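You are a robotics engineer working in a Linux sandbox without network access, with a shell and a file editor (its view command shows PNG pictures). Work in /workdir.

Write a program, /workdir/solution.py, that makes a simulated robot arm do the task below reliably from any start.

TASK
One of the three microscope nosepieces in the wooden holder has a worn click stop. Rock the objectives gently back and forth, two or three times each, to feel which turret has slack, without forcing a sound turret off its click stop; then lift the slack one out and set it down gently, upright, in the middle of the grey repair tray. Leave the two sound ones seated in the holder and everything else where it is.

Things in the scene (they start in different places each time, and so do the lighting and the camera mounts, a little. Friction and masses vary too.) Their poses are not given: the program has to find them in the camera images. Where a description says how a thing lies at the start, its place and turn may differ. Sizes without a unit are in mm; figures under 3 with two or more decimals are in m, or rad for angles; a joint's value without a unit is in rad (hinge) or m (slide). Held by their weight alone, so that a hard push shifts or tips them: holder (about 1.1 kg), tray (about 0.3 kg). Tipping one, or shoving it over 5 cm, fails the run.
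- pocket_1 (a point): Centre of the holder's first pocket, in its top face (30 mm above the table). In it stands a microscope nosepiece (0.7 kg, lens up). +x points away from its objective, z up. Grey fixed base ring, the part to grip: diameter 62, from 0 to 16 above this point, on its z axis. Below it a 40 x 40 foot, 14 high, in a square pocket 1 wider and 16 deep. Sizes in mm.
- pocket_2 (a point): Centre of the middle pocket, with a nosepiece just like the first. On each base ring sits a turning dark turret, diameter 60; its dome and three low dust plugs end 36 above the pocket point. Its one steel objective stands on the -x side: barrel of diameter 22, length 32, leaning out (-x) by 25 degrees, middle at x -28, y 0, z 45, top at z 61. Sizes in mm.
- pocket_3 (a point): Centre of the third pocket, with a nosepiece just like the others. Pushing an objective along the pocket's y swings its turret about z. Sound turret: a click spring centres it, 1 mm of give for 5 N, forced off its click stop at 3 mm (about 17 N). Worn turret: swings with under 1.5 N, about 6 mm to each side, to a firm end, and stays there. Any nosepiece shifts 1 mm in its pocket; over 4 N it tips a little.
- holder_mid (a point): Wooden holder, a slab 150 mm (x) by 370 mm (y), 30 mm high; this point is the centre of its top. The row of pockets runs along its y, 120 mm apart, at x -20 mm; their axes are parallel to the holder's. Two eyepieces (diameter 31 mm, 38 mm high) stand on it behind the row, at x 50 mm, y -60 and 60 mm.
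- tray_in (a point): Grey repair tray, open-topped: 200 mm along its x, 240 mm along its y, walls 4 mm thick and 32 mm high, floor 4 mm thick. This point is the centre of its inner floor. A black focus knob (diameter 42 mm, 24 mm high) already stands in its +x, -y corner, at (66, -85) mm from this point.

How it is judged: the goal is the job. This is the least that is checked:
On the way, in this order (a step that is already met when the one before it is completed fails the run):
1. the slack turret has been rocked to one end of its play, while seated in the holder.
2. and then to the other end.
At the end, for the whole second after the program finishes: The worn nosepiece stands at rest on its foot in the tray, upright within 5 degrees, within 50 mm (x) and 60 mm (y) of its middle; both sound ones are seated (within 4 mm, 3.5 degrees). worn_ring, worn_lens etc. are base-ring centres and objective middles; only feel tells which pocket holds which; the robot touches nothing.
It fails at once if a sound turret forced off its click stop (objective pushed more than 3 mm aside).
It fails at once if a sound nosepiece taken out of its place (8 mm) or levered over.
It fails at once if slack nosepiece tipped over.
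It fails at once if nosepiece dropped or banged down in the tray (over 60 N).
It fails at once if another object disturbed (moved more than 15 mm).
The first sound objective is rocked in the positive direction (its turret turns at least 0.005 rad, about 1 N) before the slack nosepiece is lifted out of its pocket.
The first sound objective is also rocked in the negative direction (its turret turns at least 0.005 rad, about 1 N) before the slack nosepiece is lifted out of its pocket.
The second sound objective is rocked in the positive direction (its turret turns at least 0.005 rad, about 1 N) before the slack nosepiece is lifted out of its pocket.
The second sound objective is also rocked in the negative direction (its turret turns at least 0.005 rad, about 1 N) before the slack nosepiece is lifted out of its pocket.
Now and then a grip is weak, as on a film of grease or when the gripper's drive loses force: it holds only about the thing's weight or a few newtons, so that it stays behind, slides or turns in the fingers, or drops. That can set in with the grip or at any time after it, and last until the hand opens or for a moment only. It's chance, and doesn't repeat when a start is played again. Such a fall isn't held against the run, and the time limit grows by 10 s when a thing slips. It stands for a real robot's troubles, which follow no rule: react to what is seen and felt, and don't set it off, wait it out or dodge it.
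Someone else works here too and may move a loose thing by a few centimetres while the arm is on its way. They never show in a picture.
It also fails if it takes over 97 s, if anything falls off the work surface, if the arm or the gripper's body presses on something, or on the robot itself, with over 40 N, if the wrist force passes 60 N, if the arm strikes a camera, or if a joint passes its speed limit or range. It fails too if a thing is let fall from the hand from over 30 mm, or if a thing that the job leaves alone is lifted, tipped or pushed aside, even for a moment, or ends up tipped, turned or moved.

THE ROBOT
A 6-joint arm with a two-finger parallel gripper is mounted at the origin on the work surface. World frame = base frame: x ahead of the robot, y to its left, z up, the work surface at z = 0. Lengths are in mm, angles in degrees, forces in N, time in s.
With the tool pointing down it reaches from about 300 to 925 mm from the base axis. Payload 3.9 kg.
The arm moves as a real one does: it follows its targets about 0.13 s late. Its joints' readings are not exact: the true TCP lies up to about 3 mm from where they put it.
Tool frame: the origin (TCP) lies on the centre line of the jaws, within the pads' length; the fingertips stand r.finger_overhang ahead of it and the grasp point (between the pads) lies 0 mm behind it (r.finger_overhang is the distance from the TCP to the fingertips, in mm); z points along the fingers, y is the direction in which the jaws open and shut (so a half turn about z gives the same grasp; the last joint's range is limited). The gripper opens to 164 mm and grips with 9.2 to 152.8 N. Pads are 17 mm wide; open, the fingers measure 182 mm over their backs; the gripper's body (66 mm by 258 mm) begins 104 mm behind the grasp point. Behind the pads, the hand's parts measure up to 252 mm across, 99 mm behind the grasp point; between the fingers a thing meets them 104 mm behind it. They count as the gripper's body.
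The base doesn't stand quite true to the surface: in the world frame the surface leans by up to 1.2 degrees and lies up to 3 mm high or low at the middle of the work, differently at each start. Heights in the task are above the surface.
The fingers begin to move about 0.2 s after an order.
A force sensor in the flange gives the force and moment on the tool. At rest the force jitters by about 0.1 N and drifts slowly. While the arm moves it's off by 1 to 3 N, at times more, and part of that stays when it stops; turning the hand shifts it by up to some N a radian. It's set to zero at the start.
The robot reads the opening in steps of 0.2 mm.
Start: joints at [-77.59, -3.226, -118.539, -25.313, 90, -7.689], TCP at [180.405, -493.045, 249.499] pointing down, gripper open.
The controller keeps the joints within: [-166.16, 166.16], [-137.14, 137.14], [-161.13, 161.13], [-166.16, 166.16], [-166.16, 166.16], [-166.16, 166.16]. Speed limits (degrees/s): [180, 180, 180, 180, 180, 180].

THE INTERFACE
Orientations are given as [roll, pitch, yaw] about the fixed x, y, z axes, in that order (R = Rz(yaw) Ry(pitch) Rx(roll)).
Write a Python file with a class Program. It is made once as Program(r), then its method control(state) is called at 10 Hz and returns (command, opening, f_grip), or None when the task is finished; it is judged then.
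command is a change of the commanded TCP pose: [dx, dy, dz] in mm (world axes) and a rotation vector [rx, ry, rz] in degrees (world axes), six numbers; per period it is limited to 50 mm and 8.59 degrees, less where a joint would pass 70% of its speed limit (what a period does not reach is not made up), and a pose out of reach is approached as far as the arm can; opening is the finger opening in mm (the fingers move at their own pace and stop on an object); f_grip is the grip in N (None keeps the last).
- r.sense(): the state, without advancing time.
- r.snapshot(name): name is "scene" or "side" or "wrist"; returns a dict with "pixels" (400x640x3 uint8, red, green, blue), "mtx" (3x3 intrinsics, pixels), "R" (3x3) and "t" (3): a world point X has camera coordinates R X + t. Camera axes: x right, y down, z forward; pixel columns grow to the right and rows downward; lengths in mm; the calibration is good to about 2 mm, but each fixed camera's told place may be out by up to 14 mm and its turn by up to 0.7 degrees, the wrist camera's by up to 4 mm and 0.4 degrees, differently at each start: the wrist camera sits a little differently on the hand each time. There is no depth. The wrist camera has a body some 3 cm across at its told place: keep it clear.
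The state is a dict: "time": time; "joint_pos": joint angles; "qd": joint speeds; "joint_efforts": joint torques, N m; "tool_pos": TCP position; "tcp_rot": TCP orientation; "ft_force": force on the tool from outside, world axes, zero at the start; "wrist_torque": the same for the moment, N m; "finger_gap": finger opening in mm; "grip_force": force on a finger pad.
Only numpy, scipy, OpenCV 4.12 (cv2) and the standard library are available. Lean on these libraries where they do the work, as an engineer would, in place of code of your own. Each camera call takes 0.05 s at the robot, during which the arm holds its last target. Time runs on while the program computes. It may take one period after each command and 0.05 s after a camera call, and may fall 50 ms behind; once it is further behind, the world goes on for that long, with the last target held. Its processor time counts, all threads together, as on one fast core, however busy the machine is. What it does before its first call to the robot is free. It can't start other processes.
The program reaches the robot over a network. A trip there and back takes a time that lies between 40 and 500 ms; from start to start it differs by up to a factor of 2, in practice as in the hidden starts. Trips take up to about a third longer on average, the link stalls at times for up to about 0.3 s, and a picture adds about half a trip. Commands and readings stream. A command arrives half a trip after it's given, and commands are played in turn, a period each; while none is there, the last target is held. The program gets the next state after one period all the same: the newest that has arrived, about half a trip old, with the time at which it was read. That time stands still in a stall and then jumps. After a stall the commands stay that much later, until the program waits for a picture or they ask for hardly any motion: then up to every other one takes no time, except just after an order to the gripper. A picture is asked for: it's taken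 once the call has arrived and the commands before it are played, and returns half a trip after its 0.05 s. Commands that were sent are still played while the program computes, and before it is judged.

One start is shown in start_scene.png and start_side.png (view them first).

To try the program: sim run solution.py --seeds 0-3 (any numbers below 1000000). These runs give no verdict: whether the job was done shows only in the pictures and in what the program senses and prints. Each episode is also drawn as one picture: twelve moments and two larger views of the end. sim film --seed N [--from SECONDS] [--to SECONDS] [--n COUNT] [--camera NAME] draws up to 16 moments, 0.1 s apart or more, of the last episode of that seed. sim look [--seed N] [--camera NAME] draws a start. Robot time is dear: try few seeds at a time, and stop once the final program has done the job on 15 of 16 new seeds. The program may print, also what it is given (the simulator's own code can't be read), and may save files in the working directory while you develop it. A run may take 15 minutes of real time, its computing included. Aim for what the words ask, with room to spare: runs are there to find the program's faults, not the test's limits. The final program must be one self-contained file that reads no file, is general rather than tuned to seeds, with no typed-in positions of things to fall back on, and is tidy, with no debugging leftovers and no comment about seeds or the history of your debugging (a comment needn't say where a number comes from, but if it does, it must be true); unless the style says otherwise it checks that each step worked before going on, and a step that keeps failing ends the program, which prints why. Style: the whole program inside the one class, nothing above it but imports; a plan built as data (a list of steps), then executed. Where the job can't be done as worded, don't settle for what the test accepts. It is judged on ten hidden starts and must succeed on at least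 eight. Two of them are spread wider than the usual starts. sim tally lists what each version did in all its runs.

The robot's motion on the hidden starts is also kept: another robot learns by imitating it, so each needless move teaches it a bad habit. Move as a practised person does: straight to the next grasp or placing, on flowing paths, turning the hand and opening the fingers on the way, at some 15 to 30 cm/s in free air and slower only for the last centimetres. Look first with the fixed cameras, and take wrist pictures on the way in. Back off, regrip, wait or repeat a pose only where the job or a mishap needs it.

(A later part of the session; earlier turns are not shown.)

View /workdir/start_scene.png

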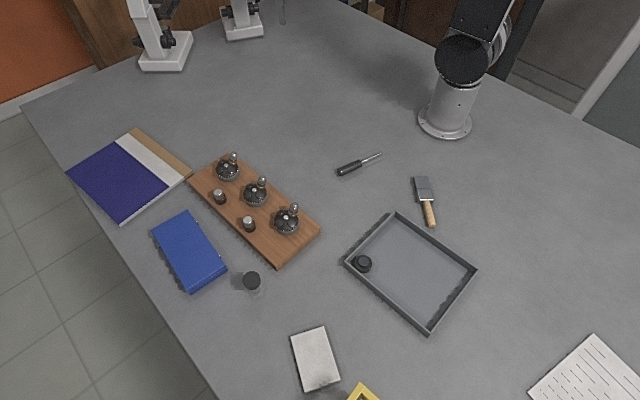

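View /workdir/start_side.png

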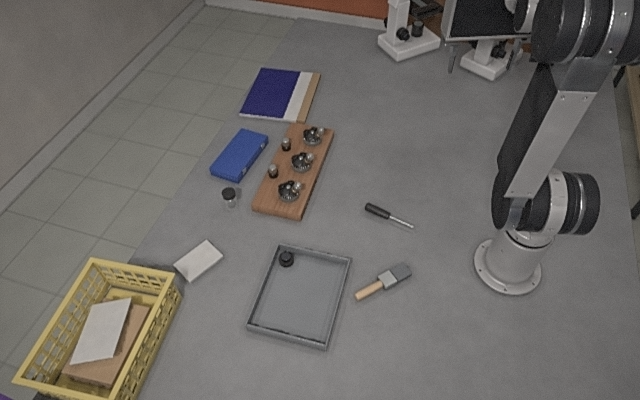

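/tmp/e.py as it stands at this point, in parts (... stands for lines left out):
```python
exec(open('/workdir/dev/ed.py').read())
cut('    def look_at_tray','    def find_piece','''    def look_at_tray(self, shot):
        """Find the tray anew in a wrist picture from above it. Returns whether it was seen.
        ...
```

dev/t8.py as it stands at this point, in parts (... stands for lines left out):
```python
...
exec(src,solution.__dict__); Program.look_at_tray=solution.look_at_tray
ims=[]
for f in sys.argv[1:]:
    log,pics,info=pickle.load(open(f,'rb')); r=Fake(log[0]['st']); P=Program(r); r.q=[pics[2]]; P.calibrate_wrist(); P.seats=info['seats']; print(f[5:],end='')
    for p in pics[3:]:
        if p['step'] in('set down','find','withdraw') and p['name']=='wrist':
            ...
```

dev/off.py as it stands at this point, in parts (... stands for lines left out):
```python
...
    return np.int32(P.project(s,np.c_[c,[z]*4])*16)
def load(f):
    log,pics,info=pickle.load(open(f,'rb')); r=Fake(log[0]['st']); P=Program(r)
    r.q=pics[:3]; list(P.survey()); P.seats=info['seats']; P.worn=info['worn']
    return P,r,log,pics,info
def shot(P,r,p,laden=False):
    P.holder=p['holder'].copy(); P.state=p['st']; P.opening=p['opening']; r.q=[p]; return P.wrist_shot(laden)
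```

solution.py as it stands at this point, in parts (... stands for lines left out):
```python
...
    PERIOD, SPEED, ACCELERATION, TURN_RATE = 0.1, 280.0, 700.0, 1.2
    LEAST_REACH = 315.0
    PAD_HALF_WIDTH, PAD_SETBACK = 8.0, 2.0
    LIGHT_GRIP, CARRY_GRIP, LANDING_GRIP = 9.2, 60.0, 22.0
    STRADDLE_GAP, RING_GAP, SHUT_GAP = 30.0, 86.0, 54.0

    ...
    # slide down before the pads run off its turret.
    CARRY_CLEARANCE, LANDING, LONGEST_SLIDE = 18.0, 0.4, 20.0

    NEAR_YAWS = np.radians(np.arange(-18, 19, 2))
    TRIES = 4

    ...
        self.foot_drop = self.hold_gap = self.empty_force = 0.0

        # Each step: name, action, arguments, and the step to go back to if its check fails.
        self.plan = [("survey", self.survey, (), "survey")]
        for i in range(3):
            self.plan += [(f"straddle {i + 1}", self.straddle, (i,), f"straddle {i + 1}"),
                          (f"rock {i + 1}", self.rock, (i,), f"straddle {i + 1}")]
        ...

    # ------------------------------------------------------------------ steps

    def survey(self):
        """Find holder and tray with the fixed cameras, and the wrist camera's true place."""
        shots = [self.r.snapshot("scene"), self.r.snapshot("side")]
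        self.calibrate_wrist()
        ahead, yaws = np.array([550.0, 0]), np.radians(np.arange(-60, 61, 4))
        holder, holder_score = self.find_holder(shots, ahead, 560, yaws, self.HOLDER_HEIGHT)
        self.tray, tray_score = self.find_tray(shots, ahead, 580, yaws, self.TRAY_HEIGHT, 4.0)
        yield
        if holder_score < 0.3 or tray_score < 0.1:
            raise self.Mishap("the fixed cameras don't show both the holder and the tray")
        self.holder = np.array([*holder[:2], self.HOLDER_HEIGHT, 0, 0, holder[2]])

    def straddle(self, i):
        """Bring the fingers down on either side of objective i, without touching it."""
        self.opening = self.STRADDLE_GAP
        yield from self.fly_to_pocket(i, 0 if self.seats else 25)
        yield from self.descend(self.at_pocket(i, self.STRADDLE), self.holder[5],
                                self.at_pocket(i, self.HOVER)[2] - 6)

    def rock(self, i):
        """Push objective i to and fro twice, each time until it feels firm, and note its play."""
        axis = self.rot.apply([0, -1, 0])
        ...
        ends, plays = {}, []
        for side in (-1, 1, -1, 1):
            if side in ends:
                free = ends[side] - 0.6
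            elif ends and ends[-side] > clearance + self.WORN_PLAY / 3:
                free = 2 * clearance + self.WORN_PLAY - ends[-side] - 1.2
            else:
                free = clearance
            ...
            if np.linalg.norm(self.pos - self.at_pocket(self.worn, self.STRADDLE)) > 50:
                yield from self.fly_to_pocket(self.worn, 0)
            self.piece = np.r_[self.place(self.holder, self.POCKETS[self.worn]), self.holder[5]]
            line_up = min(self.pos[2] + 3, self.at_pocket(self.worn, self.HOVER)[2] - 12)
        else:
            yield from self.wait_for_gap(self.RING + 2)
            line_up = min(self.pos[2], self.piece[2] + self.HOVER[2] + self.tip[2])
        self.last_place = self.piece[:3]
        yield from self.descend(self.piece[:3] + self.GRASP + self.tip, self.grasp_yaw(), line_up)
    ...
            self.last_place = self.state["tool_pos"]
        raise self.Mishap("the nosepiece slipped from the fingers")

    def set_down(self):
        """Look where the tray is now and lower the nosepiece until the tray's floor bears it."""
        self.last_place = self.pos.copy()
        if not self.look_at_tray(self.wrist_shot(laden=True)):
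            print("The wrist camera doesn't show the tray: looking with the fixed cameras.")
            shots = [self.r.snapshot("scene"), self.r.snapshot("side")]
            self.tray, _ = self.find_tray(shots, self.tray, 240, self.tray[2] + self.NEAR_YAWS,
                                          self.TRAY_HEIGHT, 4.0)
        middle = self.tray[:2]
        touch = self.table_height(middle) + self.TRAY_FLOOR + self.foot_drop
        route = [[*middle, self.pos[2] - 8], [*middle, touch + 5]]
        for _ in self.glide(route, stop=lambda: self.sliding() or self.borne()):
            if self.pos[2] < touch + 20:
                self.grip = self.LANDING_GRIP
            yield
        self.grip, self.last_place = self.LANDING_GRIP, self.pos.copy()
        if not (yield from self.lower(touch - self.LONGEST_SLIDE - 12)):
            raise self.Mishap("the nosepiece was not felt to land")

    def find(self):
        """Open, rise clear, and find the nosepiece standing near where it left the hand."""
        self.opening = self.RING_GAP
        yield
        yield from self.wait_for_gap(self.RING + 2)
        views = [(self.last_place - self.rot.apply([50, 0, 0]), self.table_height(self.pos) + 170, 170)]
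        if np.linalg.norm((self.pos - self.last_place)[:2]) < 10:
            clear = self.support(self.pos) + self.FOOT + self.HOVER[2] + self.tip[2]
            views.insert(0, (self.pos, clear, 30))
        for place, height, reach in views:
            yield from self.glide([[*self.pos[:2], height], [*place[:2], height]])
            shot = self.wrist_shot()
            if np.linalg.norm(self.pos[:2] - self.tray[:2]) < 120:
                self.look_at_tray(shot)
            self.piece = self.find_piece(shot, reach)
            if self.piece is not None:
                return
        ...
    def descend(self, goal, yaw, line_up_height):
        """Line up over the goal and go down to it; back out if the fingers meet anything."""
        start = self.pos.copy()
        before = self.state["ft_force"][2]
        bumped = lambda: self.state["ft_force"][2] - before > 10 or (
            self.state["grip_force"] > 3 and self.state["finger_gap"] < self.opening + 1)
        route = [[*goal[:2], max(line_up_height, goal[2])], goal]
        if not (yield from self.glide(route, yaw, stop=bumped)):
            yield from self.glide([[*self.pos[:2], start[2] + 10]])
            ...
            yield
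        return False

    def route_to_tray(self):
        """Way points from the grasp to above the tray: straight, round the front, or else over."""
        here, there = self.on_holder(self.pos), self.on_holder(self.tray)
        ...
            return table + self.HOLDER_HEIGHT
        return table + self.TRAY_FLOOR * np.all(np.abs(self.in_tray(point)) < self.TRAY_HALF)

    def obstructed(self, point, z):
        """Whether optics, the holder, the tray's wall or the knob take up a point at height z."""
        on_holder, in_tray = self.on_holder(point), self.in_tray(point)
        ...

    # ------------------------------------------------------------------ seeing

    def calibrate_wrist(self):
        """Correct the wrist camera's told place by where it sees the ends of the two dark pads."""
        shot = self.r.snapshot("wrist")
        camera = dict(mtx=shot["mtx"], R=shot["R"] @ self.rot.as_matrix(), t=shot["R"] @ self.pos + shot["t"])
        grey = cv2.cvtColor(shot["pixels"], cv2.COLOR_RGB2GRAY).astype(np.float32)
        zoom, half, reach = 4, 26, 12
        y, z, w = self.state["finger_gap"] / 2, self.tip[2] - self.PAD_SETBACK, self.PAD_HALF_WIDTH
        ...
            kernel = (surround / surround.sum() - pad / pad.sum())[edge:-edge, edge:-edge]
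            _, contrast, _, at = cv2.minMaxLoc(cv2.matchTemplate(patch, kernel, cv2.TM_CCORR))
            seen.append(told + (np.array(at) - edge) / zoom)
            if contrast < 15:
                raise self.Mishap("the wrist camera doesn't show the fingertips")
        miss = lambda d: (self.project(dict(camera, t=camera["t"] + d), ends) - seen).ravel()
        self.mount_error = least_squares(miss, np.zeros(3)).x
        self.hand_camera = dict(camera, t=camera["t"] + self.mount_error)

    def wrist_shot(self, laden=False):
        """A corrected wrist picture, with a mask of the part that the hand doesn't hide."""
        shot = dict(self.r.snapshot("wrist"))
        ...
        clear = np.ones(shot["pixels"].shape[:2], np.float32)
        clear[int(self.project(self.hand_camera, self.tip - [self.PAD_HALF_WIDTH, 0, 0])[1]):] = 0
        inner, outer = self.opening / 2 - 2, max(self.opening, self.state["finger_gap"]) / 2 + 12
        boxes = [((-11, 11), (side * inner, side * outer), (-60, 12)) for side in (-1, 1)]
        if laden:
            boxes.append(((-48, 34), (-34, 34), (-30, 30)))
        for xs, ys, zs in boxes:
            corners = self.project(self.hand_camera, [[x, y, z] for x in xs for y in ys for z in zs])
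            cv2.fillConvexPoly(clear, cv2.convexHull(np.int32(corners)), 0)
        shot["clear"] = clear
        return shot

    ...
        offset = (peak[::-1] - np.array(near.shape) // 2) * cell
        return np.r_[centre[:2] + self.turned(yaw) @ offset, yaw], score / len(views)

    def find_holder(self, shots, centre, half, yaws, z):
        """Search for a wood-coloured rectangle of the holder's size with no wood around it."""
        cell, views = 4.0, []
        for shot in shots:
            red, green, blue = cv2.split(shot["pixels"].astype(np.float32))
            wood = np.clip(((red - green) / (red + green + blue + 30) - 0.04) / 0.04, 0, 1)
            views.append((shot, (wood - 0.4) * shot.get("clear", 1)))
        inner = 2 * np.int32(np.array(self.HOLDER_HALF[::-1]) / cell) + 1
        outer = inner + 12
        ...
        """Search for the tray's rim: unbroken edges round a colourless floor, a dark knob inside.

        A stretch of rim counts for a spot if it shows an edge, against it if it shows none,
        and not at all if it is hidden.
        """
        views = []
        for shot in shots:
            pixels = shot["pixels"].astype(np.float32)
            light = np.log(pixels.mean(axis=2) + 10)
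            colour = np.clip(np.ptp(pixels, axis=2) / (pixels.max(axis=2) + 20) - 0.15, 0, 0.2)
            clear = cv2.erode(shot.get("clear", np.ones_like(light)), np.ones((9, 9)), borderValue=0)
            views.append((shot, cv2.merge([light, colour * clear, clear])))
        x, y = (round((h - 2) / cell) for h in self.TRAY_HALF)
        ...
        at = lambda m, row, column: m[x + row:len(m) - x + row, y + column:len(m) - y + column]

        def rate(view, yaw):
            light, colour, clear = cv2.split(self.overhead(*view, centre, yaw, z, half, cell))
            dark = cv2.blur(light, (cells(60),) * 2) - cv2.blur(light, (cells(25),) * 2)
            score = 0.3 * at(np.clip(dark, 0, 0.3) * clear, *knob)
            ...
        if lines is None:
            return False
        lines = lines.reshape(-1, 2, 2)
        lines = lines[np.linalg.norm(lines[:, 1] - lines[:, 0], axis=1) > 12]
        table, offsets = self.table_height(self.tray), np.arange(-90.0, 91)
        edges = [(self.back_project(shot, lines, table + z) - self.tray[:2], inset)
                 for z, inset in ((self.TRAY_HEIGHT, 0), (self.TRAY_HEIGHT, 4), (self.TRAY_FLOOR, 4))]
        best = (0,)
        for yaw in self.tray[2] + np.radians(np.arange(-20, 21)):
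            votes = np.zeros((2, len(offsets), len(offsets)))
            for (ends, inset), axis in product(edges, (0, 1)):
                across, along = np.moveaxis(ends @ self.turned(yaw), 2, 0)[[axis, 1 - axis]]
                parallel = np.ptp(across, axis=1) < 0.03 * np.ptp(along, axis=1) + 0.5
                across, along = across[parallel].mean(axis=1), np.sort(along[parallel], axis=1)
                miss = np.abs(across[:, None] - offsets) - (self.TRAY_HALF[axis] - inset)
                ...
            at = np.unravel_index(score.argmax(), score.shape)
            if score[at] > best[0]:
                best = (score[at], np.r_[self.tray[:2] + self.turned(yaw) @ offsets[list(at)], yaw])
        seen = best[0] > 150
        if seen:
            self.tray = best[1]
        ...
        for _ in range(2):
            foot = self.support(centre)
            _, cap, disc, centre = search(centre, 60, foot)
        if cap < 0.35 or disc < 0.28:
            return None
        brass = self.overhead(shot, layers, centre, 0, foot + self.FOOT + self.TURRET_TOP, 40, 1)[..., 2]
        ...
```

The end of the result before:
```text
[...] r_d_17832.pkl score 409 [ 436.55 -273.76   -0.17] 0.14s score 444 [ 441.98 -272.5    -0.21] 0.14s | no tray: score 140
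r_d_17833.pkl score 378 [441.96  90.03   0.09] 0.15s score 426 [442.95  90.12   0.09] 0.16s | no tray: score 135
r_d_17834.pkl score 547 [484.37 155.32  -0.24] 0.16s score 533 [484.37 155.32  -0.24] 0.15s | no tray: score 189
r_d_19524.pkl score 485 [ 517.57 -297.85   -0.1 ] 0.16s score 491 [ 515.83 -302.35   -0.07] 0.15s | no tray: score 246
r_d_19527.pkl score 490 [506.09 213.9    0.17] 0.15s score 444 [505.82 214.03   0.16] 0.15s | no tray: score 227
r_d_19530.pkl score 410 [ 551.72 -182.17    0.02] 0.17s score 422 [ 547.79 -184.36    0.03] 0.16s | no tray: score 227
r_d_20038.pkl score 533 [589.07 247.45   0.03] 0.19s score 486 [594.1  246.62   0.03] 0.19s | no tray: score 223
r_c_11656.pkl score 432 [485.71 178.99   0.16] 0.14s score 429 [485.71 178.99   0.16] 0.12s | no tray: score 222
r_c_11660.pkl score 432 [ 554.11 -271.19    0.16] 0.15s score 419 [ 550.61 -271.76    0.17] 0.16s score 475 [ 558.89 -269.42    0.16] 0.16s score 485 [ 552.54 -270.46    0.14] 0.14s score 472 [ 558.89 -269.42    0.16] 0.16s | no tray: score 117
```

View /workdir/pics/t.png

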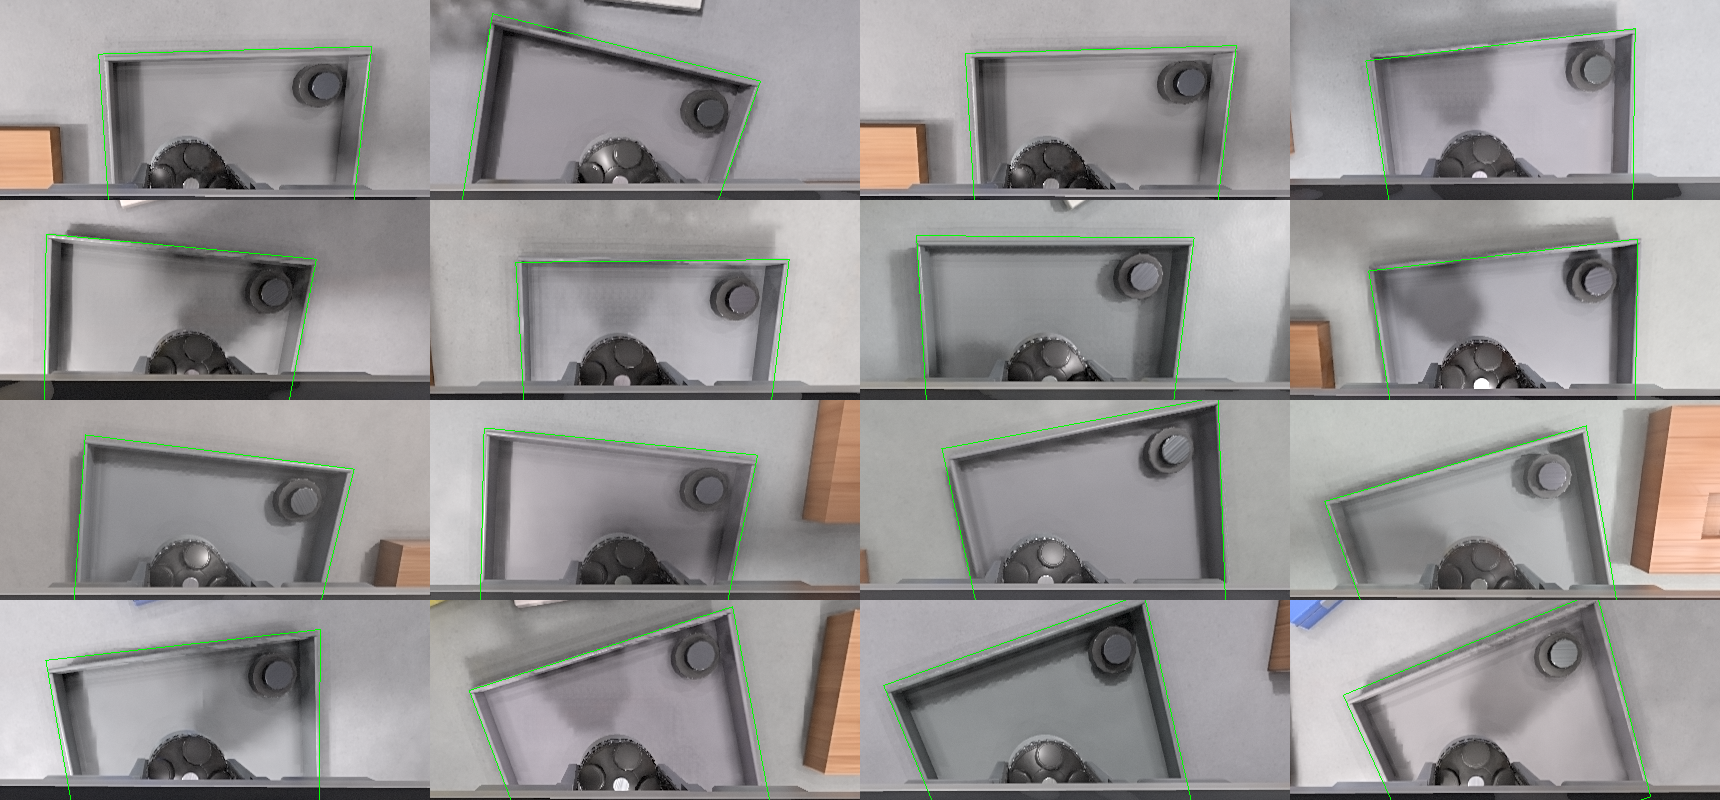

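```bash
cd /workdir; cat > /tmp/e.py <<'E'
exec(open('/workdir/dev/ed.py').read())
rep('''        self.plan = [("survey", self.survey, (), "survey")]
''','''        self.plan = [("survey", self.survey, (), "survey"),
                     ("calibrate", self.calibrate, (), "calibrate")]
''')
cut('    def survey','    def straddle','''    def survey(self):
        """Find holder and tray with the fixed cameras, anywhere in front of the robot."""
        shots = [self.r.snapshot("scene"), self.r.snapshot("side")]
        ahead, yaws = np.array([550.0, 0]), np.radians(np.arange(-60, 61, 4))
        holder, holder_score = self.search_holder(shots, ahead, 560, yaws, self.HOLDER_HEIGHT)
        self.tray, tray_score = self.search_tray(shots, ahead, 580, yaws)
        if holder_score < 0.25 or tray_score < 0.15:
            yield
            raise self.Mishap("the fixed cameras don't show both the holder and the tray")
        self.holder = np.array([*holder[:2], self.HOLDER_HEIGHT, 0, 0, holder[2]])

    def calibrate(self):
        """Find the wrist camera's true place on the hand; over other ground, if this is too dark."""
        if not self.look_at_pads():
            towards = self.holder[:2] - self.pos[:2]
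            yield from self.glide([self.pos + [*(40 * towards / np.linalg.norm(towards)), 0]])
            yield from self.pause(0.6)
            raise self.Mishap("the wrist camera doesn't show the fingertips clearly")

''')
rep('''    def calibrate_wrist(self):
        """Correct the wrist camera's told place by where it sees the ends of the two dark pads."""
        shot = self.r.snapshot("wrist")
        camera = dict(mtx=shot["mtx"], R=shot["R"] @ self.rot.as_matrix(), t=shot["R"] @ self.pos + shot["t"])
''','''    def look_at_pads(self):
        """Correct the wrist camera's told place by where it sees the ends of the two dark pads.

        Returns whether they were seen clearly and near where they should be.
        """
        shot = self.r.snapshot("wrist")
        camera = dict(mtx=shot["mtx"], R=shot["R"] @ self.rot.as_matrix(),
                      t=shot["R"] @ self.r.sense()["tool_pos"] + shot["t"])
''')
rep('''            if contrast < 15:
                raise self.Mishap("the wrist camera doesn't show the fingertips")
''','''            if contrast < 20:
                return False
''')
rep('''        self.mount_error = least_squares(miss, np.zeros(3)).x
        self.hand_camera = dict(camera, t=camera["t"] + self.mount_error)
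''','''        fit = least_squares(miss, np.zeros(3))
        self.mount_error, self.hand_camera = fit.x, dict(camera, t=camera["t"] + fit.x)
        return np.abs(fit.x).max() < 7.5 and np.abs(fit.fun).max() < 2
''')
s=s.replace('find_holder','search_holder').replace('find_tray','search_tray')
rep('free = ends[side] - 0.6','free = ends[side] - 0.9'); rep('- ends[-side] - 1.2','- ends[-side] - 1.6')
rep('self.at_pocket(self.worn, self.HOVER)[2] - 12)','self.clear_height(self.pos) - 8)')
rep('min(self.pos[2], self.piece[2] + self.HOVER[2] + self.tip[2])','min(self.pos[2], self.clear_height(self.piece))')
rep('''        yield from self.descend(self.at_pocket(i, self.STRADDLE), self.holder[5],
                                self.at_pocket(i, self.HOVER)[2] - 6)
''','''        goal = self.at_pocket(i, self.STRADDLE)
        yield from self.descend(goal, self.holder[5], self.at_pocket(i, self.HOVER)[2] - 6)
''')
rep('self.clear_height(self.pos) - 8)','self.at_pocket(self.worn, self.HOVER)[2] - 8)')
cut('    def set_down','    def find(self)','''    def set_down(self):
        """Look where the tray is now and lower the nosepiece until the tray's floor bears it."""
        self.last_place = self.pos.copy()
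        if not self.look_at_tray(self.wrist_shot()):
            print("The wrist camera doesn't show the tray: looking with the fixed cameras.")
            shots = [self.r.snapshot("scene"), self.r.snapshot("side")]
            self.tray, _ = self.search_tray(shots, self.tray, 240, self.tray[2] + self.NEAR_YAWS)
        middle = self.tray[:2]
        touch = self.table_height(middle) + self.TRAY_FLOOR + self.foot_drop
        hanging = [self.load()]
        borne = lambda: np.median(hanging) - self.load()
        route = [[*middle, self.pos[2] - 8], [*middle, touch + 5]]
        for _ in self.glide(route, stop=lambda: self.sliding() or borne() > self.WEIGHT):
            if self.pos[2] < touch + 32:
                self.grip = self.LANDING_GRIP
            hanging.append(self.load())
            yield
        self.grip, self.last_place = self.LANDING_GRIP, self.pos.copy()
        felt, lowest = 0, touch - self.LONGEST_SLIDE - self.FOOT
        for _ in self.pause(20):
            if self.pos[2] < lowest or self.state["finger_gap"] < self.RING - 5:
                break
            if self.fresh and borne() > 0.65 * self.WEIGHT:
                self.pos[2] = max(self.pos[2], self.state["tool_pos"][2] - 1)
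                felt += 1
                if felt >= 3 or borne() > 1.5 * self.WEIGHT:
                    return
            elif self.fresh:
                self.pos[2] -= self.LANDING
                felt = 0
            yield
        raise self.Mishap("the nosepiece was not felt to land")

''')
cut('    def borne','    def route_to_tray','')
rep('''            clear = self.support(self.pos) + self.FOOT + self.HOVER[2] + self.tip[2]
            views.insert(0, (self.pos, clear, 30))
''','''            views.insert(0, (self.pos, self.clear_height(self.pos), 30))
''')
rep('''    def obstructed(''','''    def clear_height(self, point):
        """TCP height at which the fingers pass over seated nosepieces and one standing at the point."""
        ring = max(self.table_height(point) + self.HOLDER_HEIGHT, self.support(point) + self.FOOT)
        return ring + self.HOVER[2] + self.tip[2]

    def obstructed(''')
rep('''        before = self.state["ft_force"][2]
        bumped = lambda: self.state["ft_force"][2] - before > 10 or (
            self.state["grip_force"] > 3 and self.state["finger_gap"] < self.opening + 1)
''','''        before = self.state["ft_force"][2]
        bumped = lambda: self.state["tool_pos"][2] < start[2] - 2 and (
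            self.state["ft_force"][2] - before > 10 or self.state["grip_force"] > 3)
''')
rep('9.2, 60.0, 22.0','9.2, 60.0, 18.0')
rep('def wrist_shot(self, laden=False)','def wrist_shot(self)')
cut('        boxes = [((-11','        shot["clear"] = clear','''        for side in (-1, 1):
            finger = list(product((-11, 11), (side * inner, side * outer), (-60, 12)))
            cv2.fillConvexPoly(clear, cv2.convexHull(np.int32(self.project(self.hand_camera, finger))), 0)
''')
rep('''            wood = np.clip(((red - green) / (red + green + blue + 30) - 0.04) / 0.04, 0, 1)
''','''            redness = (red - green) / (red + green + blue + 30)
            wood = np.clip((redness - np.median(redness[::4, ::4]) - 0.035) / 0.04, 0, 1)
''')
rep('def search_tray(self, shots, centre, half, yaws, z, cell)','def search_tray(self, shots, centre, half, yaws)')
rep('''        views = []
        for shot in shots:
            pixels''','''        cell, views = 4.0, []
        for shot in shots:
            pixels''')
rep('cv2.erode(shot.get("clear", np.ones_like(light)), np.ones((9, 9)), borderValue=0)','cv2.erode(np.ones_like(light), np.ones((9, 9)), borderValue=0)')
rep('light, colour, clear = cv2.split(self.overhead(*view, centre, yaw, z, half, cell))','light, colour, clear = cv2.split(self.overhead(*view, centre, yaw, self.TRAY_HEIGHT, half, cell))')
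rep('and not at all if it is hidden.','and not at all if it is outside the picture.')
rep('''        lines = lines[np.linalg.norm(lines[:, 1] - lines[:, 0], axis=1) > 12]
''','''        columns, rows = np.int32(lines.mean(axis=1)).T
        saturation = cv2.cvtColor(shot["pixels"], cv2.COLOR_RGB2HSV)[rows, columns, 1]
        lines = lines[(np.linalg.norm(lines[:, 1] - lines[:, 0], axis=1) > 12) & (saturation < 60)]
''')
rep('for yaw in self.tray[2] + np.radians(np.arange(-20, 21)):','for yaw in self.tray[2] + self.NEAR_YAWS:')
rep('np.radians(np.arange(-18, 19, 2))','np.radians(np.arange(-20, 21, 2))')
rep('< 0.03 * np.ptp','< 0.035 * np.ptp'); rep('best[0] > 150','best[0] > 200')
rep('cap < 0.35 or disc < 0.28','cap < 0.35 or disc < 0.22')
save()
E
python3 /tmp/e.py; sed -i 's/P.calibrate_wrist()/P.look_at_pads()/' dev/t8.py; sed -i 's/list(P.survey());/list(P.survey()); assert P.look_at_pads();/; s/return P.wrist_shot(laden)/return P.wrist_shot()/' dev/off.py;  OMP_NUM_THREADS=1 python3 dev/t8.py data/r_[abd]_*; python3 dev/t6.py data/r_[bcd]_* | grep survey; cat -n solution.py
```

```text
r_a_5444.pkl score 584 [ 503.12 -281.34   -0.24] 0.10s score 357 [ 519.13 -287.4    -0.24] 0.09s | no tray: score 113
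r_a_5445.pkl score 419 [617.04 250.94  -0.17] 0.10s score 489 [618.02 250.77  -0.17] 0.11s | no tray: score 157
r_b_7571.pkl score 641 [ 500.32 -281.83   -0.21] 0.09s score 511 [ 502.9  -285.52   -0.24] 0.08s | no tray: score 96
r_b_7573.pkl score 346 [ 474.72 -291.36   -0.14] 0.09s score 423 [ 477.81 -291.85   -0.17] 0.09s | no tray: score 166
r_b_7577.pkl score 369 [606.11 229.59  -0.24] 0.08s score 335 [598.34 231.53  -0.24] 0.08s | no tray: score 108
r_b_7580.pkl score 466 [ 498.49 -191.87   -0.07] 0.09s score 489 [ 497.76 -190.46   -0.1 ] 0.09s | no tray: score 64
r_d_17830.pkl score 497 [585.27 294.51  -0.21] 0.09s score 497 [585.06 293.53  -0.21] 0.09s | no tray: score 114
r_d_17832.pkl score 409 [ 436.55 -273.76   -0.17] 0.09s score 444 [ 441.98 -272.5    -0.21] 0.08s | no tray: score 96
r_d_17833.pkl score 369 [436.48  89.4    0.1 ] 0.07s score 418 [443.44  90.13   0.1 ] 0.07s | no tray: score 50
r_d_17834.pkl score 547 [484.37 155.32  -0.24] 0.07s score 533 [484.37 155.32  -0.24] 0.08s | no tray: score 62
r_d_19524.pkl score 485 [ 517.57 -297.85   -0.1 ] 0.08s score 492 [ 515.83 -302.35   -0.07] 0.08s | no tray: score 158
r_d_19527.pkl score 490 [506.09 213.9    0.17] 0.08s score 443 [506.09 213.9    0.17] 0.08s | no tray: score 181
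r_d_19530.pkl score 412 [ 552.72 -182.18    0.03] 0.10s score 422 [ 547.79 -184.36    0.03] 0.10s | no tray: score 140
r_d_20038.pkl score 533 [589.07 247.45   0.03] 0.10s score 503 [593.3  249.54   0.  ] 0.10s | no tray: score 88
data/r_b_7571.pkl survey [0.659, 0.409] 0.92 s [ 511.84 -237.25   -0.21]
data/r_b_7573.pkl survey [0.635, 0.464] 0.88 s [ 480.18 -266.88   -0.14]
data/r_b_7577.pkl survey [0.631, 0.479] 0.90 s [611.93 224.02  -0.21]
data/r_b_7580.pkl survey [0.657, 0.468] 0.80 s [ 510.21 -167.63   -0.07]
data/r_c_11656.pkl survey [0.549, 0.455] 0.68 s [472.65 191.09   0.14]
data/r_c_11657.pkl survey [0.588, 0.403] 0.65 s [520.79 243.24   0.21]
data/r_c_11659.pkl survey [0.508, 0.427] 0.65 s [ 495.95 -256.86   -0.07]
data/r_c_11660.pkl survey [0.647, 0.322] 0.80 s [ 547.08 -245.98    0.21]
data/r_d_17830.pkl survey [0.54, 0.458] 0.81 s [581.54 310.63  -0.14]
data/r_d_17832.pkl survey [0.655, 0.475] 0.79 s [ 452.07 -249.08   -0.21]
data/r_d_17833.pkl survey [0.531, 0.44] 0.78 s [442.51 118.19   0.14]
data/r_d_17834.pkl survey [0.626, 0.464] 0.80 s [479.27 159.68  -0.28]
data/r_d_19524.pkl survey [0.574, 0.516] 0.80 s [ 510.34 -251.85   -0.07]
data/r_d_19527.pkl survey [0.668, 0.494] 0.79 s [513.5  229.43   0.21]
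data/r_d_19530.pkl survey [0.654, 0.434] 0.80 s [ 554.72 -182.11    0.07]
data/r_d_20038.pkl survey [0.653, 0.479] 0.80 s [591.3  269.54   0.07]
     1	from itertools import product
     2	
     3	import cv2
     4	import numpy as np
     5	from scipy.ndimage import map_coordinates
     6	from scipy.optimize import least_squares
     7	from scipy.spatial.transform import Rotation
     8	
     9	
    10	class Program:
    11	    """Feels which of three nosepieces has a slack turret and stands that one in the repair tray.
    12	
    13	    Units are mm, rad, N and s. A pose is (x, y, z, roll, pitch, yaw) and a spot is (x, y, yaw).
    14	    Each step of the plan is a generator that sets the hand's target and yields once a period.
    15	    """
    16	
    17	    class Mishap(Exception):
    18	        """A step's check failed."""
    19	
    20	    # The things. Heights on a nosepiece count from the underside of its base ring.
    21	    HOLDER_HALF, HOLDER_HEIGHT = (75.0, 185.0), 30.0
    22	    POCKETS = np.array([[-20.0, -120, 0], [-20, 0, 0], [-20, 120, 0]])
    23	    EYEPIECES = np.array([[50.0, -60, 0], [50, 60, 0]])
    24	    TRAY_HALF, TRAY_HEIGHT, TRAY_FLOOR, KNOB = (100.0, 120.0), 32.0, 4.0, (66.0, -85.0)
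    25	    RING, BARREL = 62.0, 22.0
    26	    FOOT, TURRET_RIM, TURRET_TOP, LENS_TOP = 14.0, 22.0, 36.0, 61.0
    27	    WEIGHT, WORN_PLAY = 6.9, 12.0
    28	
    29	    # The hand.
    30	    PERIOD, SPEED, ACCELERATION, TURN_RATE = 0.1, 280.0, 700.0, 1.2
    31	    LEAST_REACH = 315.0
    32	    PAD_HALF_WIDTH, PAD_SETBACK = 8.0, 2.0
    33	    LIGHT_GRIP, CARRY_GRIP, LANDING_GRIP = 9.2, 60.0, 18.0
    34	    STRADDLE_GAP, RING_GAP, SHUT_GAP = 30.0, 86.0, 54.0
    35	
    36	    # Fingertip places relative to a nosepiece.
    37	    HOVER = np.array([-30.0, 0, 74])
    38	    STRADDLE = np.array([-30.0, 0, 41])
    39	    GRASP = np.array([0.0, 0, 4.5])
    40	
    41	    # Rocking: the force that ends a push, and the travel per period in the clear and in touch.
    42	    FIRM, SWING, CREEP = 2.2, 1.6, 0.2
    43	
    44	    # Carrying: room under the foot, travel per period on landing, and how far the nosepiece can
    45	    # slide down before the pads run off its turret.
    46	    CARRY_CLEARANCE, LANDING, LONGEST_SLIDE = 18.0, 0.4, 20.0
    47	
    48	    NEAR_YAWS = np.radians(np.arange(-20, 21, 2))
    49	    TRIES = 4
    50	
    51	    def __init__(self, r):
    52	        cv2.setNumThreads(1)
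    53	        self.r = r
    54	        self.tip = np.array([0, 0, r.finger_overhang])
    55	        self.state = r.sense()
    56	        self.fresh = True
    57	        self.pos = np.array(self.state["tool_pos"], float)
    58	        self.rot = Rotation.from_euler("xyz", self.state["tcp_rot"], degrees=True)
    59	        self.opening, self.grip = self.state["finger_gap"], self.LIGHT_GRIP
    60	        self.hand_camera, self.mount_error = None, np.zeros(3)
    61	        self.holder = self.tray = self.worn = None
    62	        self.seats, self.play = {}, {}
    63	        self.piece = self.last_place = None
    64	        self.foot_drop = self.hold_gap = self.empty_force = 0.0
    65	
    66	        # Each step: name, action, arguments, and the step to go back to if its check fails.
    67	        self.plan = [("survey", self.survey, (), "survey"),
    68	                     ("calibrate", self.calibrate, (), "calibrate")]
    69	        for i in range(3):
    70	            self.plan += [(f"straddle {i + 1}", self.straddle, (i,), f"straddle {i + 1}"),
    71	                          (f"rock {i + 1}", self.rock, (i,), f"straddle {i + 1}")]
    72	        self.plan += [("choose", self.choose, (), "straddle 1"),
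    73	                      ("reach", self.reach, (), "find"),
    74	                      ("close", self.close, (), "find"),
    75	                      ("lift", self.lift, (), "reach"),
    76	                      ("carry", self.carry, (), "find"),
    77	                      ("set down", self.set_down, (), "find"),
    78	                      ("find", self.find, (), "find"),
    79	                      ("check", self.check, (), "reach")]
    80	        self.script = self.execute()
    81	
    82	    def control(self, state):
    83	        self.fresh = state["time"] > self.state["time"]
    84	        self.state = state
    85	        pos, rot = self.pos.copy(), self.rot
    86	        try:
    87	            next(self.script)
    88	        except StopIteration:
    89	            return None
    90	        turn = (self.rot * rot.inv()).as_rotvec(degrees=True)
    91	        return np.r_[self.pos - pos, turn], self.opening, self.grip
    92	
    93	    def execute(self):
    94	        names = [step[0] for step in self.plan]
    95	        failures = dict.fromkeys(names, 0)
    96	        at = 0
    97	        while at < len(self.plan):
    98	            name, action, arguments, fallback = self.plan[at]
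    99	            try:
   100	                yield from action(*arguments)
   101	                at += 1
   102	            except self.Mishap as why:
   103	                failures[name] += 1
   104	                print(f"{self.state['time']:.1f} s, {name}: {why}")
   105	                if failures[name] >= self.TRIES:
   106	                    print(f"Giving up: '{name}' keeps failing ({why}).")
   107	                    return
   108	                at = names.index(fallback)
   109	        print(f"Done: the nosepiece from pocket {self.worn + 1} stands in the tray.")
   110	
   111	    # ------------------------------------------------------------------ steps
   112	
   113	    def survey(self):
   114	        """Find holder and tray with the fixed cameras, anywhere in front of the robot."""
   115	        shots = [self.r.snapshot("scene"), self.r.snapshot("side")]
   116	        ahead, yaws = np.array([550.0, 0]), np.radians(np.arange(-60, 61, 4))
   117	        holder, holder_score = self.search_holder(shots, ahead, 560, yaws, self.HOLDER_HEIGHT)
   118	        self.tray, tray_score = self.search_tray(shots, ahead, 580, yaws)
   119	        if holder_score < 0.25 or tray_score < 0.15:
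   120	            yield
   121	            raise self.Mishap("the fixed cameras don't show both the holder and the tray")
   122	        self.holder = np.array([*holder[:2], self.HOLDER_HEIGHT, 0, 0, holder[2]])
   123	
   124	    def calibrate(self):
   125	        """Find the wrist camera's true place on the hand; over other ground, if this is too dark."""
   126	        if not self.look_at_pads():
   127	            towards = self.holder[:2] - self.pos[:2]
   128	            yield from self.glide([self.pos + [*(40 * towards / np.linalg.norm(towards)), 0]])
   129	            yield from self.pause(0.6)
   130	            raise self.Mishap("the wrist camera doesn't show the fingertips clearly")
   131	
   132	    def straddle(self, i):
   133	        """Bring the fingers down on either side of objective i, without touching it."""
   134	        self.opening = self.STRADDLE_GAP
   135	        yield from self.fly_to_pocket(i, 0 if self.seats else 25)
   136	        goal = self.at_pocket(i, self.STRADDLE)
   137	        yield from self.descend(goal, self.holder[5], self.at_pocket(i, self.HOVER)[2] - 6)
   138	
   139	    def rock(self, i):
   140	        """Push objective i to and fro twice, each time until it feels firm, and note its play."""
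   141	        axis = self.rot.apply([0, -1, 0])
   142	        middle = self.pos.copy()
   143	        clearance = (self.STRADDLE_GAP - self.BARREL) / 2
   144	        ends, plays = {}, []
   145	        for side in (-1, 1, -1, 1):
   146	            if side in ends:
   147	                free = ends[side] - 0.9
   148	            elif ends and ends[-side] > clearance + self.WORN_PLAY / 3:
   149	                free = 2 * clearance + self.WORN_PLAY - ends[-side] - 1.6
   150	            else:
   151	                free = clearance
   152	            ends[side] = yield from self.push(middle, side * axis, free, clearance)
   153	            if side > 0:
   154	                plays.append(ends[1] + ends[-1] - 2 * clearance)
   155	        self.pos -= axis * self.SWING
   156	        yield
   157	        if max(plays) - min(plays) > self.WORN_PLAY / 4:
   158	            raise self.Mishap(f"the two swings disagree: {np.round(plays, 1)} mm")
   159	        self.play[i] = np.mean(plays)
   160	        print(f"Pocket {i + 1}: {self.play[i]:.1f} mm of play.")
   161	
   162	    def choose(self):
   163	        slack = [i for i, play in self.play.items() if play > 0.6 * self.WORN_PLAY]
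   164	        if len(slack) != 1:
   165	            raise self.Mishap(f"{len(slack)} turrets feel slack")
   166	        self.worn = slack[0]
   167	        yield from ()
   168	
   169	    def reach(self):
   170	        """Bring the open fingers round the slack nosepiece's base ring, wherever it stands."""
   171	        self.opening, self.grip = self.RING_GAP, self.LANDING_GRIP
   172	        yield
   173	        if self.piece is None:
   174	            self.last_place = self.at_pocket(self.worn, 0)
   175	            if np.linalg.norm(self.pos - self.at_pocket(self.worn, self.STRADDLE)) > 50:
   176	                yield from self.fly_to_pocket(self.worn, 0)
   177	            self.piece = np.r_[self.place(self.holder, self.POCKETS[self.worn]), self.holder[5]]
   178	            line_up = min(self.pos[2] + 3, self.at_pocket(self.worn, self.HOVER)[2] - 8)
   179	        else:
   180	            yield from self.wait_for_gap(self.RING + 2)
   181	            line_up = min(self.pos[2], self.clear_height(self.piece))
   182	        self.last_place = self.piece[:3]
   183	        yield from self.descend(self.piece[:3] + self.GRASP + self.tip, self.grasp_yaw(), line_up)
   184	
   185	    def close(self):
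   186	        """Shut the fingers on the ring, and note what the force sensor reads without its weight."""
   187	        self.opening, self.grip = self.SHUT_GAP, self.CARRY_GRIP
   188	        unladen, shut = [self.state["ft_force"][2]], 0
   189	        for _ in self.pause(2):
   190	            if self.state["finger_gap"] > self.RING + 1:
   191	                unladen.append(self.state["ft_force"][2])
   192	            elif self.state["grip_force"] > 0.8 * self.CARRY_GRIP or shut >= 3:
   193	                break
   194	            else:
   195	                shut += self.fresh
   196	            yield
   197	        self.empty_force, self.hold_gap = np.median(unladen[-3:]), self.state["finger_gap"]
   198	        self.foot_drop = self.GRASP[2] + self.tip[2] + self.FOOT
   199	        if abs(self.hold_gap - self.RING) > 4:
   200	            raise self.Mishap(f"the fingers shut to {self.hold_gap:.1f} mm, not on the ring")
   201	
   202	    def lift(self):
   203	        """Draw the nosepiece straight up and feel that its weight comes along."""
   204	        start = self.pos[2]
   205	        for _ in self.pause(1.5):
   206	            if self.pos[2] > start + 15 and self.holding() and not self.sliding() and not self.weak():
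   207	                return
   208	            if self.sliding() or self.weak() or self.state["tool_pos"][2] > start + 10:
   209	                break
   210	            self.pos[2] = min(self.pos[2] + 4, start + 20)
   211	            yield
   212	        if self.pos[2] > start + 3:
   213	            yield from self.glide([[*self.pos[:2], start + 3]], stop=lambda: not self.holding())
   214	        raise self.Mishap("the grip is too weak to lift the nosepiece")
   215	
   216	    def carry(self):
   217	        """Carry the nosepiece to above the tray; higher, if it slides down in the fingers."""
   218	        if (yield from self.glide(self.route_to_tray(), stop=self.sliding, start_speed=40)):
   219	            return
   220	        self.last_place = self.state["tool_pos"]
   221	        yield from self.pause(0.3)
   222	        if self.holding():
   223	            print("The nosepiece has slid down in the fingers: carrying it higher.")
   224	            self.hold_gap = self.state["finger_gap"]
   225	            self.foot_drop += self.LONGEST_SLIDE
   226	            if (yield from self.glide(self.route_to_tray(), stop=self.sliding)):
   227	                return
   228	            self.last_place = self.state["tool_pos"]
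   229	        raise self.Mishap("the nosepiece slipped from the fingers")
< truncated lines 260-561 >
...d, surround = masks[0], masks[1] - masks[0]
   532	            edge = reach * zoom
   533	            kernel = (surround / surround.sum() - pad / pad.sum())[edge:-edge, edge:-edge]
   534	            _, contrast, _, at = cv2.minMaxLoc(cv2.matchTemplate(patch, kernel, cv2.TM_CCORR))
   535	            seen.append(told + (np.array(at) - edge) / zoom)
   536	            if contrast < 20:
   537	                return False
   538	        miss = lambda d: (self.project(dict(camera, t=camera["t"] + d), ends) - seen).ravel()
   539	        fit = least_squares(miss, np.zeros(3))
   540	        self.mount_error, self.hand_camera = fit.x, dict(camera, t=camera["t"] + fit.x)
   541	        return np.abs(fit.x).max() < 7.5 and np.abs(fit.fun).max() < 2
   542	
   543	    def wrist_shot(self):
   544	        """A corrected wrist picture, with a mask of the part that the hand doesn't hide."""
   545	        shot = dict(self.r.snapshot("wrist"))
   546	        shot["t"] = shot["t"] + self.mount_error
   547	        clear = np.ones(shot["pixels"].shape[:2], np.float32)
   548	        clear[int(self.project(self.hand_camera, self.tip - [self.PAD_HALF_WIDTH, 0, 0])[1]):] = 0
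   549	        inner, outer = self.opening / 2 - 2, max(self.opening, self.state["finger_gap"]) / 2 + 12
   550	        for side in (-1, 1):
   551	            finger = list(product((-11, 11), (side * inner, side * outer), (-60, 12)))
   552	            cv2.fillConvexPoly(clear, cv2.convexHull(np.int32(self.project(self.hand_camera, finger))), 0)
   553	        shot["clear"] = clear
   554	        return shot
   555	
   556	    def overhead(self, shot, image, centre, yaw, z, half, cell):
   557	        """The image as a map of the plane at height z: rows along the turned x, columns along y."""
   558	        n = int(half / cell)
   559	        axes = self.turned(yaw) * cell
   560	        plane = np.zeros((4, 3))
   561	        plane[:2, :2] = axes[:, ::-1]
   562	        plane[:, 2] = [*(centre[:2] - axes @ [n, n]), z, 1]
   563	        warp = shot["mtx"] @ np.c_[shot["R"], shot["t"]] @ plane
   564	        return cv2.warpPerspective(image, warp, (2 * n + 1, 2 * n + 1),
   565	                                   flags=cv2.INTER_LINEAR | cv2.WARP_INVERSE_MAP)
   566	
   567	    def best_spot(self, rate, views, centre, yaws, cell):
   568	        """The spot that rate(view, yaw) scores highest, allowing the cameras to differ a little."""
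   569	        slack = int(14 / cell) * (len(views) > 1)
   570	        window = np.ones((2 * slack + 1,) * 2, np.uint8)
   571	        best = (-np.inf,)
   572	        for yaw in yaws:
   573	            maps = [rate(view, yaw) for view in views]
   574	            _, score, _, at = cv2.minMaxLoc(sum(cv2.dilate(m, window) for m in maps))
   575	            if score > best[0]:
   576	                best = (score, yaw, maps, at)
   577	        score, yaw, maps, at = best
   578	        near = np.zeros(maps[0].shape, np.uint8)
   579	        near[at[1], at[0]] = 1
   580	        peak = np.mean([cv2.minMaxLoc(m, cv2.dilate(near, window))[3] for m in maps], axis=0)
   581	        offset = (peak[::-1] - np.array(near.shape) // 2) * cell
   582	        return np.r_[centre[:2] + self.turned(yaw) @ offset, yaw], score / len(views)
   583	
   584	    def search_holder(self, shots, centre, half, yaws, z):
   585	        """Search for a wood-coloured rectangle of the holder's size with no wood around it."""
   586	        cell, views = 4.0, []
   587	        for shot in shots:
   588	            red, green, blue = cv2.split(shot["pixels"].astype(np.float32))
   589	            redness = (red - green) / (red + green + blue + 30)
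   590	            wood = np.clip((redness - np.median(redness[::4, ::4]) - 0.035) / 0.04, 0, 1)
   591	            views.append((shot, (wood - 0.4) * shot.get("clear", 1)))
   592	        inner = 2 * np.int32(np.array(self.HOLDER_HALF[::-1]) / cell) + 1
   593	        outer = inner + 12
   594	
   595	        def rate(view, yaw):
   596	            wood = self.overhead(*view, centre, yaw, z, half, cell)
   597	            within, around = (cv2.boxFilter(wood, -1, tuple(size), normalize=False,
   598	                                            borderType=cv2.BORDER_CONSTANT) for size in (inner, outer))
   599	            return within / inner.prod() - (around - within) / (outer.prod() - inner.prod())
   600	
   601	        return self.best_spot(rate, views, centre, yaws, cell)
   602	
   603	    def search_tray(self, shots, centre, half, yaws):
   604	        """Search for the tray's rim: unbroken edges round a colourless floor, a dark knob inside.
   605	
   606	        A stretch of rim counts for a spot if it shows an edge, against it if it shows none,
   607	        and not at all if it is outside the picture.
   608	        """
   609	        cell, views = 4.0, []
   610	        for shot in shots:
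   611	            pixels = shot["pixels"].astype(np.float32)
   612	            light = np.log(pixels.mean(axis=2) + 10)
   613	            colour = np.clip(np.ptp(pixels, axis=2) / (pixels.max(axis=2) + 20) - 0.15, 0, 0.2)
   614	            clear = cv2.erode(np.ones_like(light), np.ones((9, 9)), borderValue=0)
   615	            views.append((shot, cv2.merge([light, colour * clear, clear])))
   616	        x, y = (round((h - 2) / cell) for h in self.TRAY_HALF)
   617	        knob = [round(k / cell) for k in self.KNOB]
   618	        cells = lambda mm: 2 * int(mm / cell / 2) + 1
   619	        at = lambda m, row, column: m[x + row:len(m) - x + row, y + column:len(m) - y + column]
   620	
   621	        def rate(view, yaw):
   622	            light, colour, clear = cv2.split(self.overhead(*view, centre, yaw, self.TRAY_HEIGHT, half, cell))
   623	            dark = cv2.blur(light, (cells(60),) * 2) - cv2.blur(light, (cells(25),) * 2)
   624	            score = 0.3 * at(np.clip(dark, 0, 0.3) * clear, *knob)
   625	            score -= 3 * at(cv2.blur(colour, (2 * y + 1, 2 * x + 1)), 0, 0)
   626	            for (dy, dx), length in (((0, 1), 2 * y), ((1, 0), 2 * x)):
   627	                lengthwise = lambda n: (1 + dx * (n - 1), 1 + dy * (n - 1))
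   628	                edge = np.abs(cv2.blur(cv2.Sobel(light, -1, dy, dx, ksize=1), lengthwise(cells(25))))
   629	                edge = cv2.blur(edge / (edge + 0.08), lengthwise(3)[::-1])
   630	                side = cv2.blur((edge - 0.3) * clear, lengthwise(length + 1))
   631	                score += (at(side, dx * x, dy * y) + at(side, -dx * x, -dy * y)) / 4
   632	            return score
   633	
   634	        return self.best_spot(rate, views, centre, yaws, cell)
   635	
   636	    def look_at_holder(self):
   637	        """Find the holder in a wrist picture and fit its pose to the outline of its top."""
   638	        shot = self.wrist_shot()
   639	        spot, _ = self.search_holder([shot], self.holder, 300, self.holder[5] + self.NEAR_YAWS, self.holder[2])
   640	        pose = np.r_[spot[:2], self.holder[2:5], spot[2]]
   641	        hx, hy = self.HOLDER_HALF
   642	        sides = [([s * hx, y, 0], [s, 0, 0]) for s in (-1, 1) for y in np.arange(10 - hy, hy - 9, 5)]
   643	        sides += [([x, s * hy, 0], [0, s, 0]) for s in (-1, 1) for x in np.arange(7 - hx, hx - 6, 2)]
   644	        points, outward = np.array(sides, float).transpose(1, 0, 2)
   645	        warmth = shot["pixels"][..., 0].astype(np.float32) - shot["pixels"][..., 2]
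   646	        warmth[shot["clear"] == 0] = np.nan
   647	        for reach in (14, 3):
   648	            pixels = self.project(shot, self.place(pose, points))
   649	            tangent = self.project(shot, self.place(pose, points + np.cross(outward, [0, 0, 1]))) - pixels
   650	            normals = tangent[:, ::-1] * [1, -1] / np.linalg.norm(tangent, axis=1)[:, None]
   651	            edges, found = self.find_edges(warmth, pixels, normals, reach, 20)
   652	            miss = lambda p: ((self.project(shot, self.place(p, points)) - edges) * normals).sum(1)[found]
   653	            pose = least_squares(lambda p: np.r_[miss(p), (p[3:5] - self.holder[3:5]) * 30], pose,
   654	                                 loss="cauchy", f_scale=reach / 6, x_scale="jac", max_nfev=15).x
   655	        fitting = outward[found][np.abs(miss(pose)) < 1]
   656	        if (min((fitting[:, 0] < 0).sum(), (fitting[:, 0] > 0).sum(), (fitting[:, 1] != 0).sum()) < 15
   657	                or abs(pose[2] - self.HOLDER_HEIGHT) > 15):
   658	            self.holder[[0, 1, 5]] = spot
   659	            raise self.Mishap("the holder's outline doesn't fit the wrist picture")
   660	        self.holder = pose
   661	
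   662	    @staticmethod
   663	    def find_edges(image, pixels, normals, reach, least):
   664	        """Along each normal, the place of the steepest fall in the image, and whether it is one."""
   665	        along = np.arange(-reach - 3, reach + 3.1, 0.25)
   666	        samples = pixels[:, None] + along[:, None] * normals[:, None]
   667	        profile = map_coordinates(image, [samples[..., 1], samples[..., 0]], order=1, cval=np.nan)
   668	        start = np.nan_to_num(profile[:, 8:-16] - profile[:, 16:-8]).argmax(axis=1)
   669	        window = start[:, None] + np.arange(24)
   670	        fall = np.take_along_axis(-np.diff(profile, axis=1), window, axis=1)
   671	        weight = np.nan_to_num(fall).clip(0) ** 2 + 1e-9
   672	        offset = (weight * (along[window] + 0.125)).sum(axis=1) / weight.sum(axis=1)
   673	        return pixels + offset[:, None] * normals, fall.sum(axis=1) > least
   674	
   675	    def look_at_tray(self, shot):
   676	        """Find the tray anew in a wrist picture from above it. Returns whether it was seen.
   677	
   678	        Straight lines in the picture vote for the tray's middle, each as the outer or inner
   679	        edge of a rim or as the foot of a wall.
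   680	        """
   681	        grey = cv2.cvtColor(shot["pixels"], cv2.COLOR_RGB2GRAY)[:shot["clear"].any(axis=1).sum()]
   682	        lines = cv2.createLineSegmentDetector(cv2.LSD_REFINE_STD, 0.9, 0.7, 1.2).detect(grey)[0]
   683	        if lines is None:
   684	            return False
   685	        lines = lines.reshape(-1, 2, 2)
   686	        columns, rows = np.int32(lines.mean(axis=1)).T
   687	        saturation = cv2.cvtColor(shot["pixels"], cv2.COLOR_RGB2HSV)[rows, columns, 1]
   688	        lines = lines[(np.linalg.norm(lines[:, 1] - lines[:, 0], axis=1) > 12) & (saturation < 60)]
   689	        table, offsets = self.table_height(self.tray), np.arange(-90.0, 91)
   690	        edges = [(self.back_project(shot, lines, table + z) - self.tray[:2], inset)
   691	                 for z, inset in ((self.TRAY_HEIGHT, 0), (self.TRAY_HEIGHT, 4), (self.TRAY_FLOOR, 4))]
   692	        best = (0,)
   693	        for yaw in self.tray[2] + self.NEAR_YAWS:
   694	            votes = np.zeros((2, len(offsets), len(offsets)))
   695	            for (ends, inset), axis in product(edges, (0, 1)):
   696	                across, along = np.moveaxis(ends @ self.turned(yaw), 2, 0)[[axis, 1 - axis]]
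   697	                parallel = np.ptp(across, axis=1) < 0.035 * np.ptp(along, axis=1) + 0.5
   698	                across, along = across[parallel].mean(axis=1), np.sort(along[parallel], axis=1)
   699	                miss = np.abs(across[:, None] - offsets) - (self.TRAY_HALF[axis] - inset)
   700	                half = self.TRAY_HALF[1 - axis]
   701	                overlap = np.minimum(along[:, 1:], offsets + half) - np.maximum(along[:, :1], offsets - half)
   702	                vote = np.exp(-(miss / 2) ** 2).T @ overlap.clip(0)
   703	                votes[axis] += vote.T if axis else vote
   704	            score = np.sqrt(votes[0] * votes[1])
   705	            at = np.unravel_index(score.argmax(), score.shape)
   706	            if score[at] > best[0]:
   707	                best = (score[at], np.r_[self.tray[:2] + self.turned(yaw) @ offsets[list(at)], yaw])
   708	        seen = best[0] > 200
   709	        if seen:
   710	            self.tray = best[1]
   711	        return seen
   712	
   713	    def find_piece(self, shot, reach):
   714	        """The slack nosepiece's ring centre and yaw, or None if it doesn't stand upright in view.
   715	
   716	        From above it is a dark disc with a bright cap in the middle; a brass band marks the foot
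   717	        of its objective.
   718	        """
   719	        red, green, blue = cv2.split(shot["pixels"].astype(np.float32))
   720	        light = np.log((red + green + blue) / 3 + 10)
   721	        layers = cv2.merge([light * shot["clear"], shot["clear"], np.clip(2 * green - red - blue - 8, 0, 30)])
   722	        x, y = np.mgrid[-40:41, -40:41]
   723	        radius = np.hypot(x, y)
   724	
   725	        def band(maps, inner, outer):
   726	            kernel = np.float32((radius >= inner) & (radius < outer))
   727	            total, seen = (cv2.filter2D(m, -1, kernel / kernel.sum(), borderType=cv2.BORDER_CONSTANT)
   728	                           for m in maps[:2])
   729	            return np.where(seen > 0.45, total / (seen + 1e-6), np.nan)
   730	
   731	        sound = self.place(self.holder, np.delete(self.POCKETS, self.worn, axis=0))[:, :2]
   732	        knob = self.tray[:2] + self.turned(self.tray[2]) @ self.KNOB
   733	
   734	        def search(centre, half, foot):
   735	            top, turret = (cv2.split(self.overhead(shot, layers, centre, 0, foot + self.FOOT + z, half, 1))
   736	                           for z in (self.TURRET_TOP, self.TURRET_RIM))
   737	            cap = np.nan_to_num(band(top, 0, 5) - band(top, 7.5, 11)).clip(0)
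   738	            disc = np.nan_to_num(band(turret, 33, 39) - band(turret, 17, 28)).clip(0)
   739	            grid = np.moveaxis(np.mgrid[-half:half + 1, -half:half + 1], 0, 2) + centre[:2]
   740	            for other in (*sound, knob):
   741	                disc[np.linalg.norm(grid - other, axis=2) < 35] = 0
   742	            best = np.unravel_index(np.argmax(cap * disc ** 2), disc.shape)
   743	            return cap[best] * disc[best] ** 2, cap[best], disc[best], grid[best]
   744	
   745	        table = self.table_height(self.last_place)
   746	        found = [search(self.last_place, reach + 40, table + z) for z in (0, self.HOLDER_HEIGHT)]
   747	        _, cap, disc, centre = max(found, key=lambda candidate: candidate[0])
   748	        for _ in range(2):
   749	            foot = self.support(centre)
   750	            _, cap, disc, centre = search(centre, 60, foot)
   751	        if cap < 0.35 or disc < 0.22:
   752	            return None
   753	        brass = self.overhead(shot, layers, centre, 0, foot + self.FOOT + self.TURRET_TOP, 40, 1)[..., 2]
   754	        brass = brass * (radius > 7) * (radius < 25)
   755	        yaw = np.arctan2(-(brass * y).sum(), -(brass * x).sum()) if brass.sum() > 200 else self.holder[5]
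   756	        return np.r_[centre, foot + self.FOOT, yaw]
```

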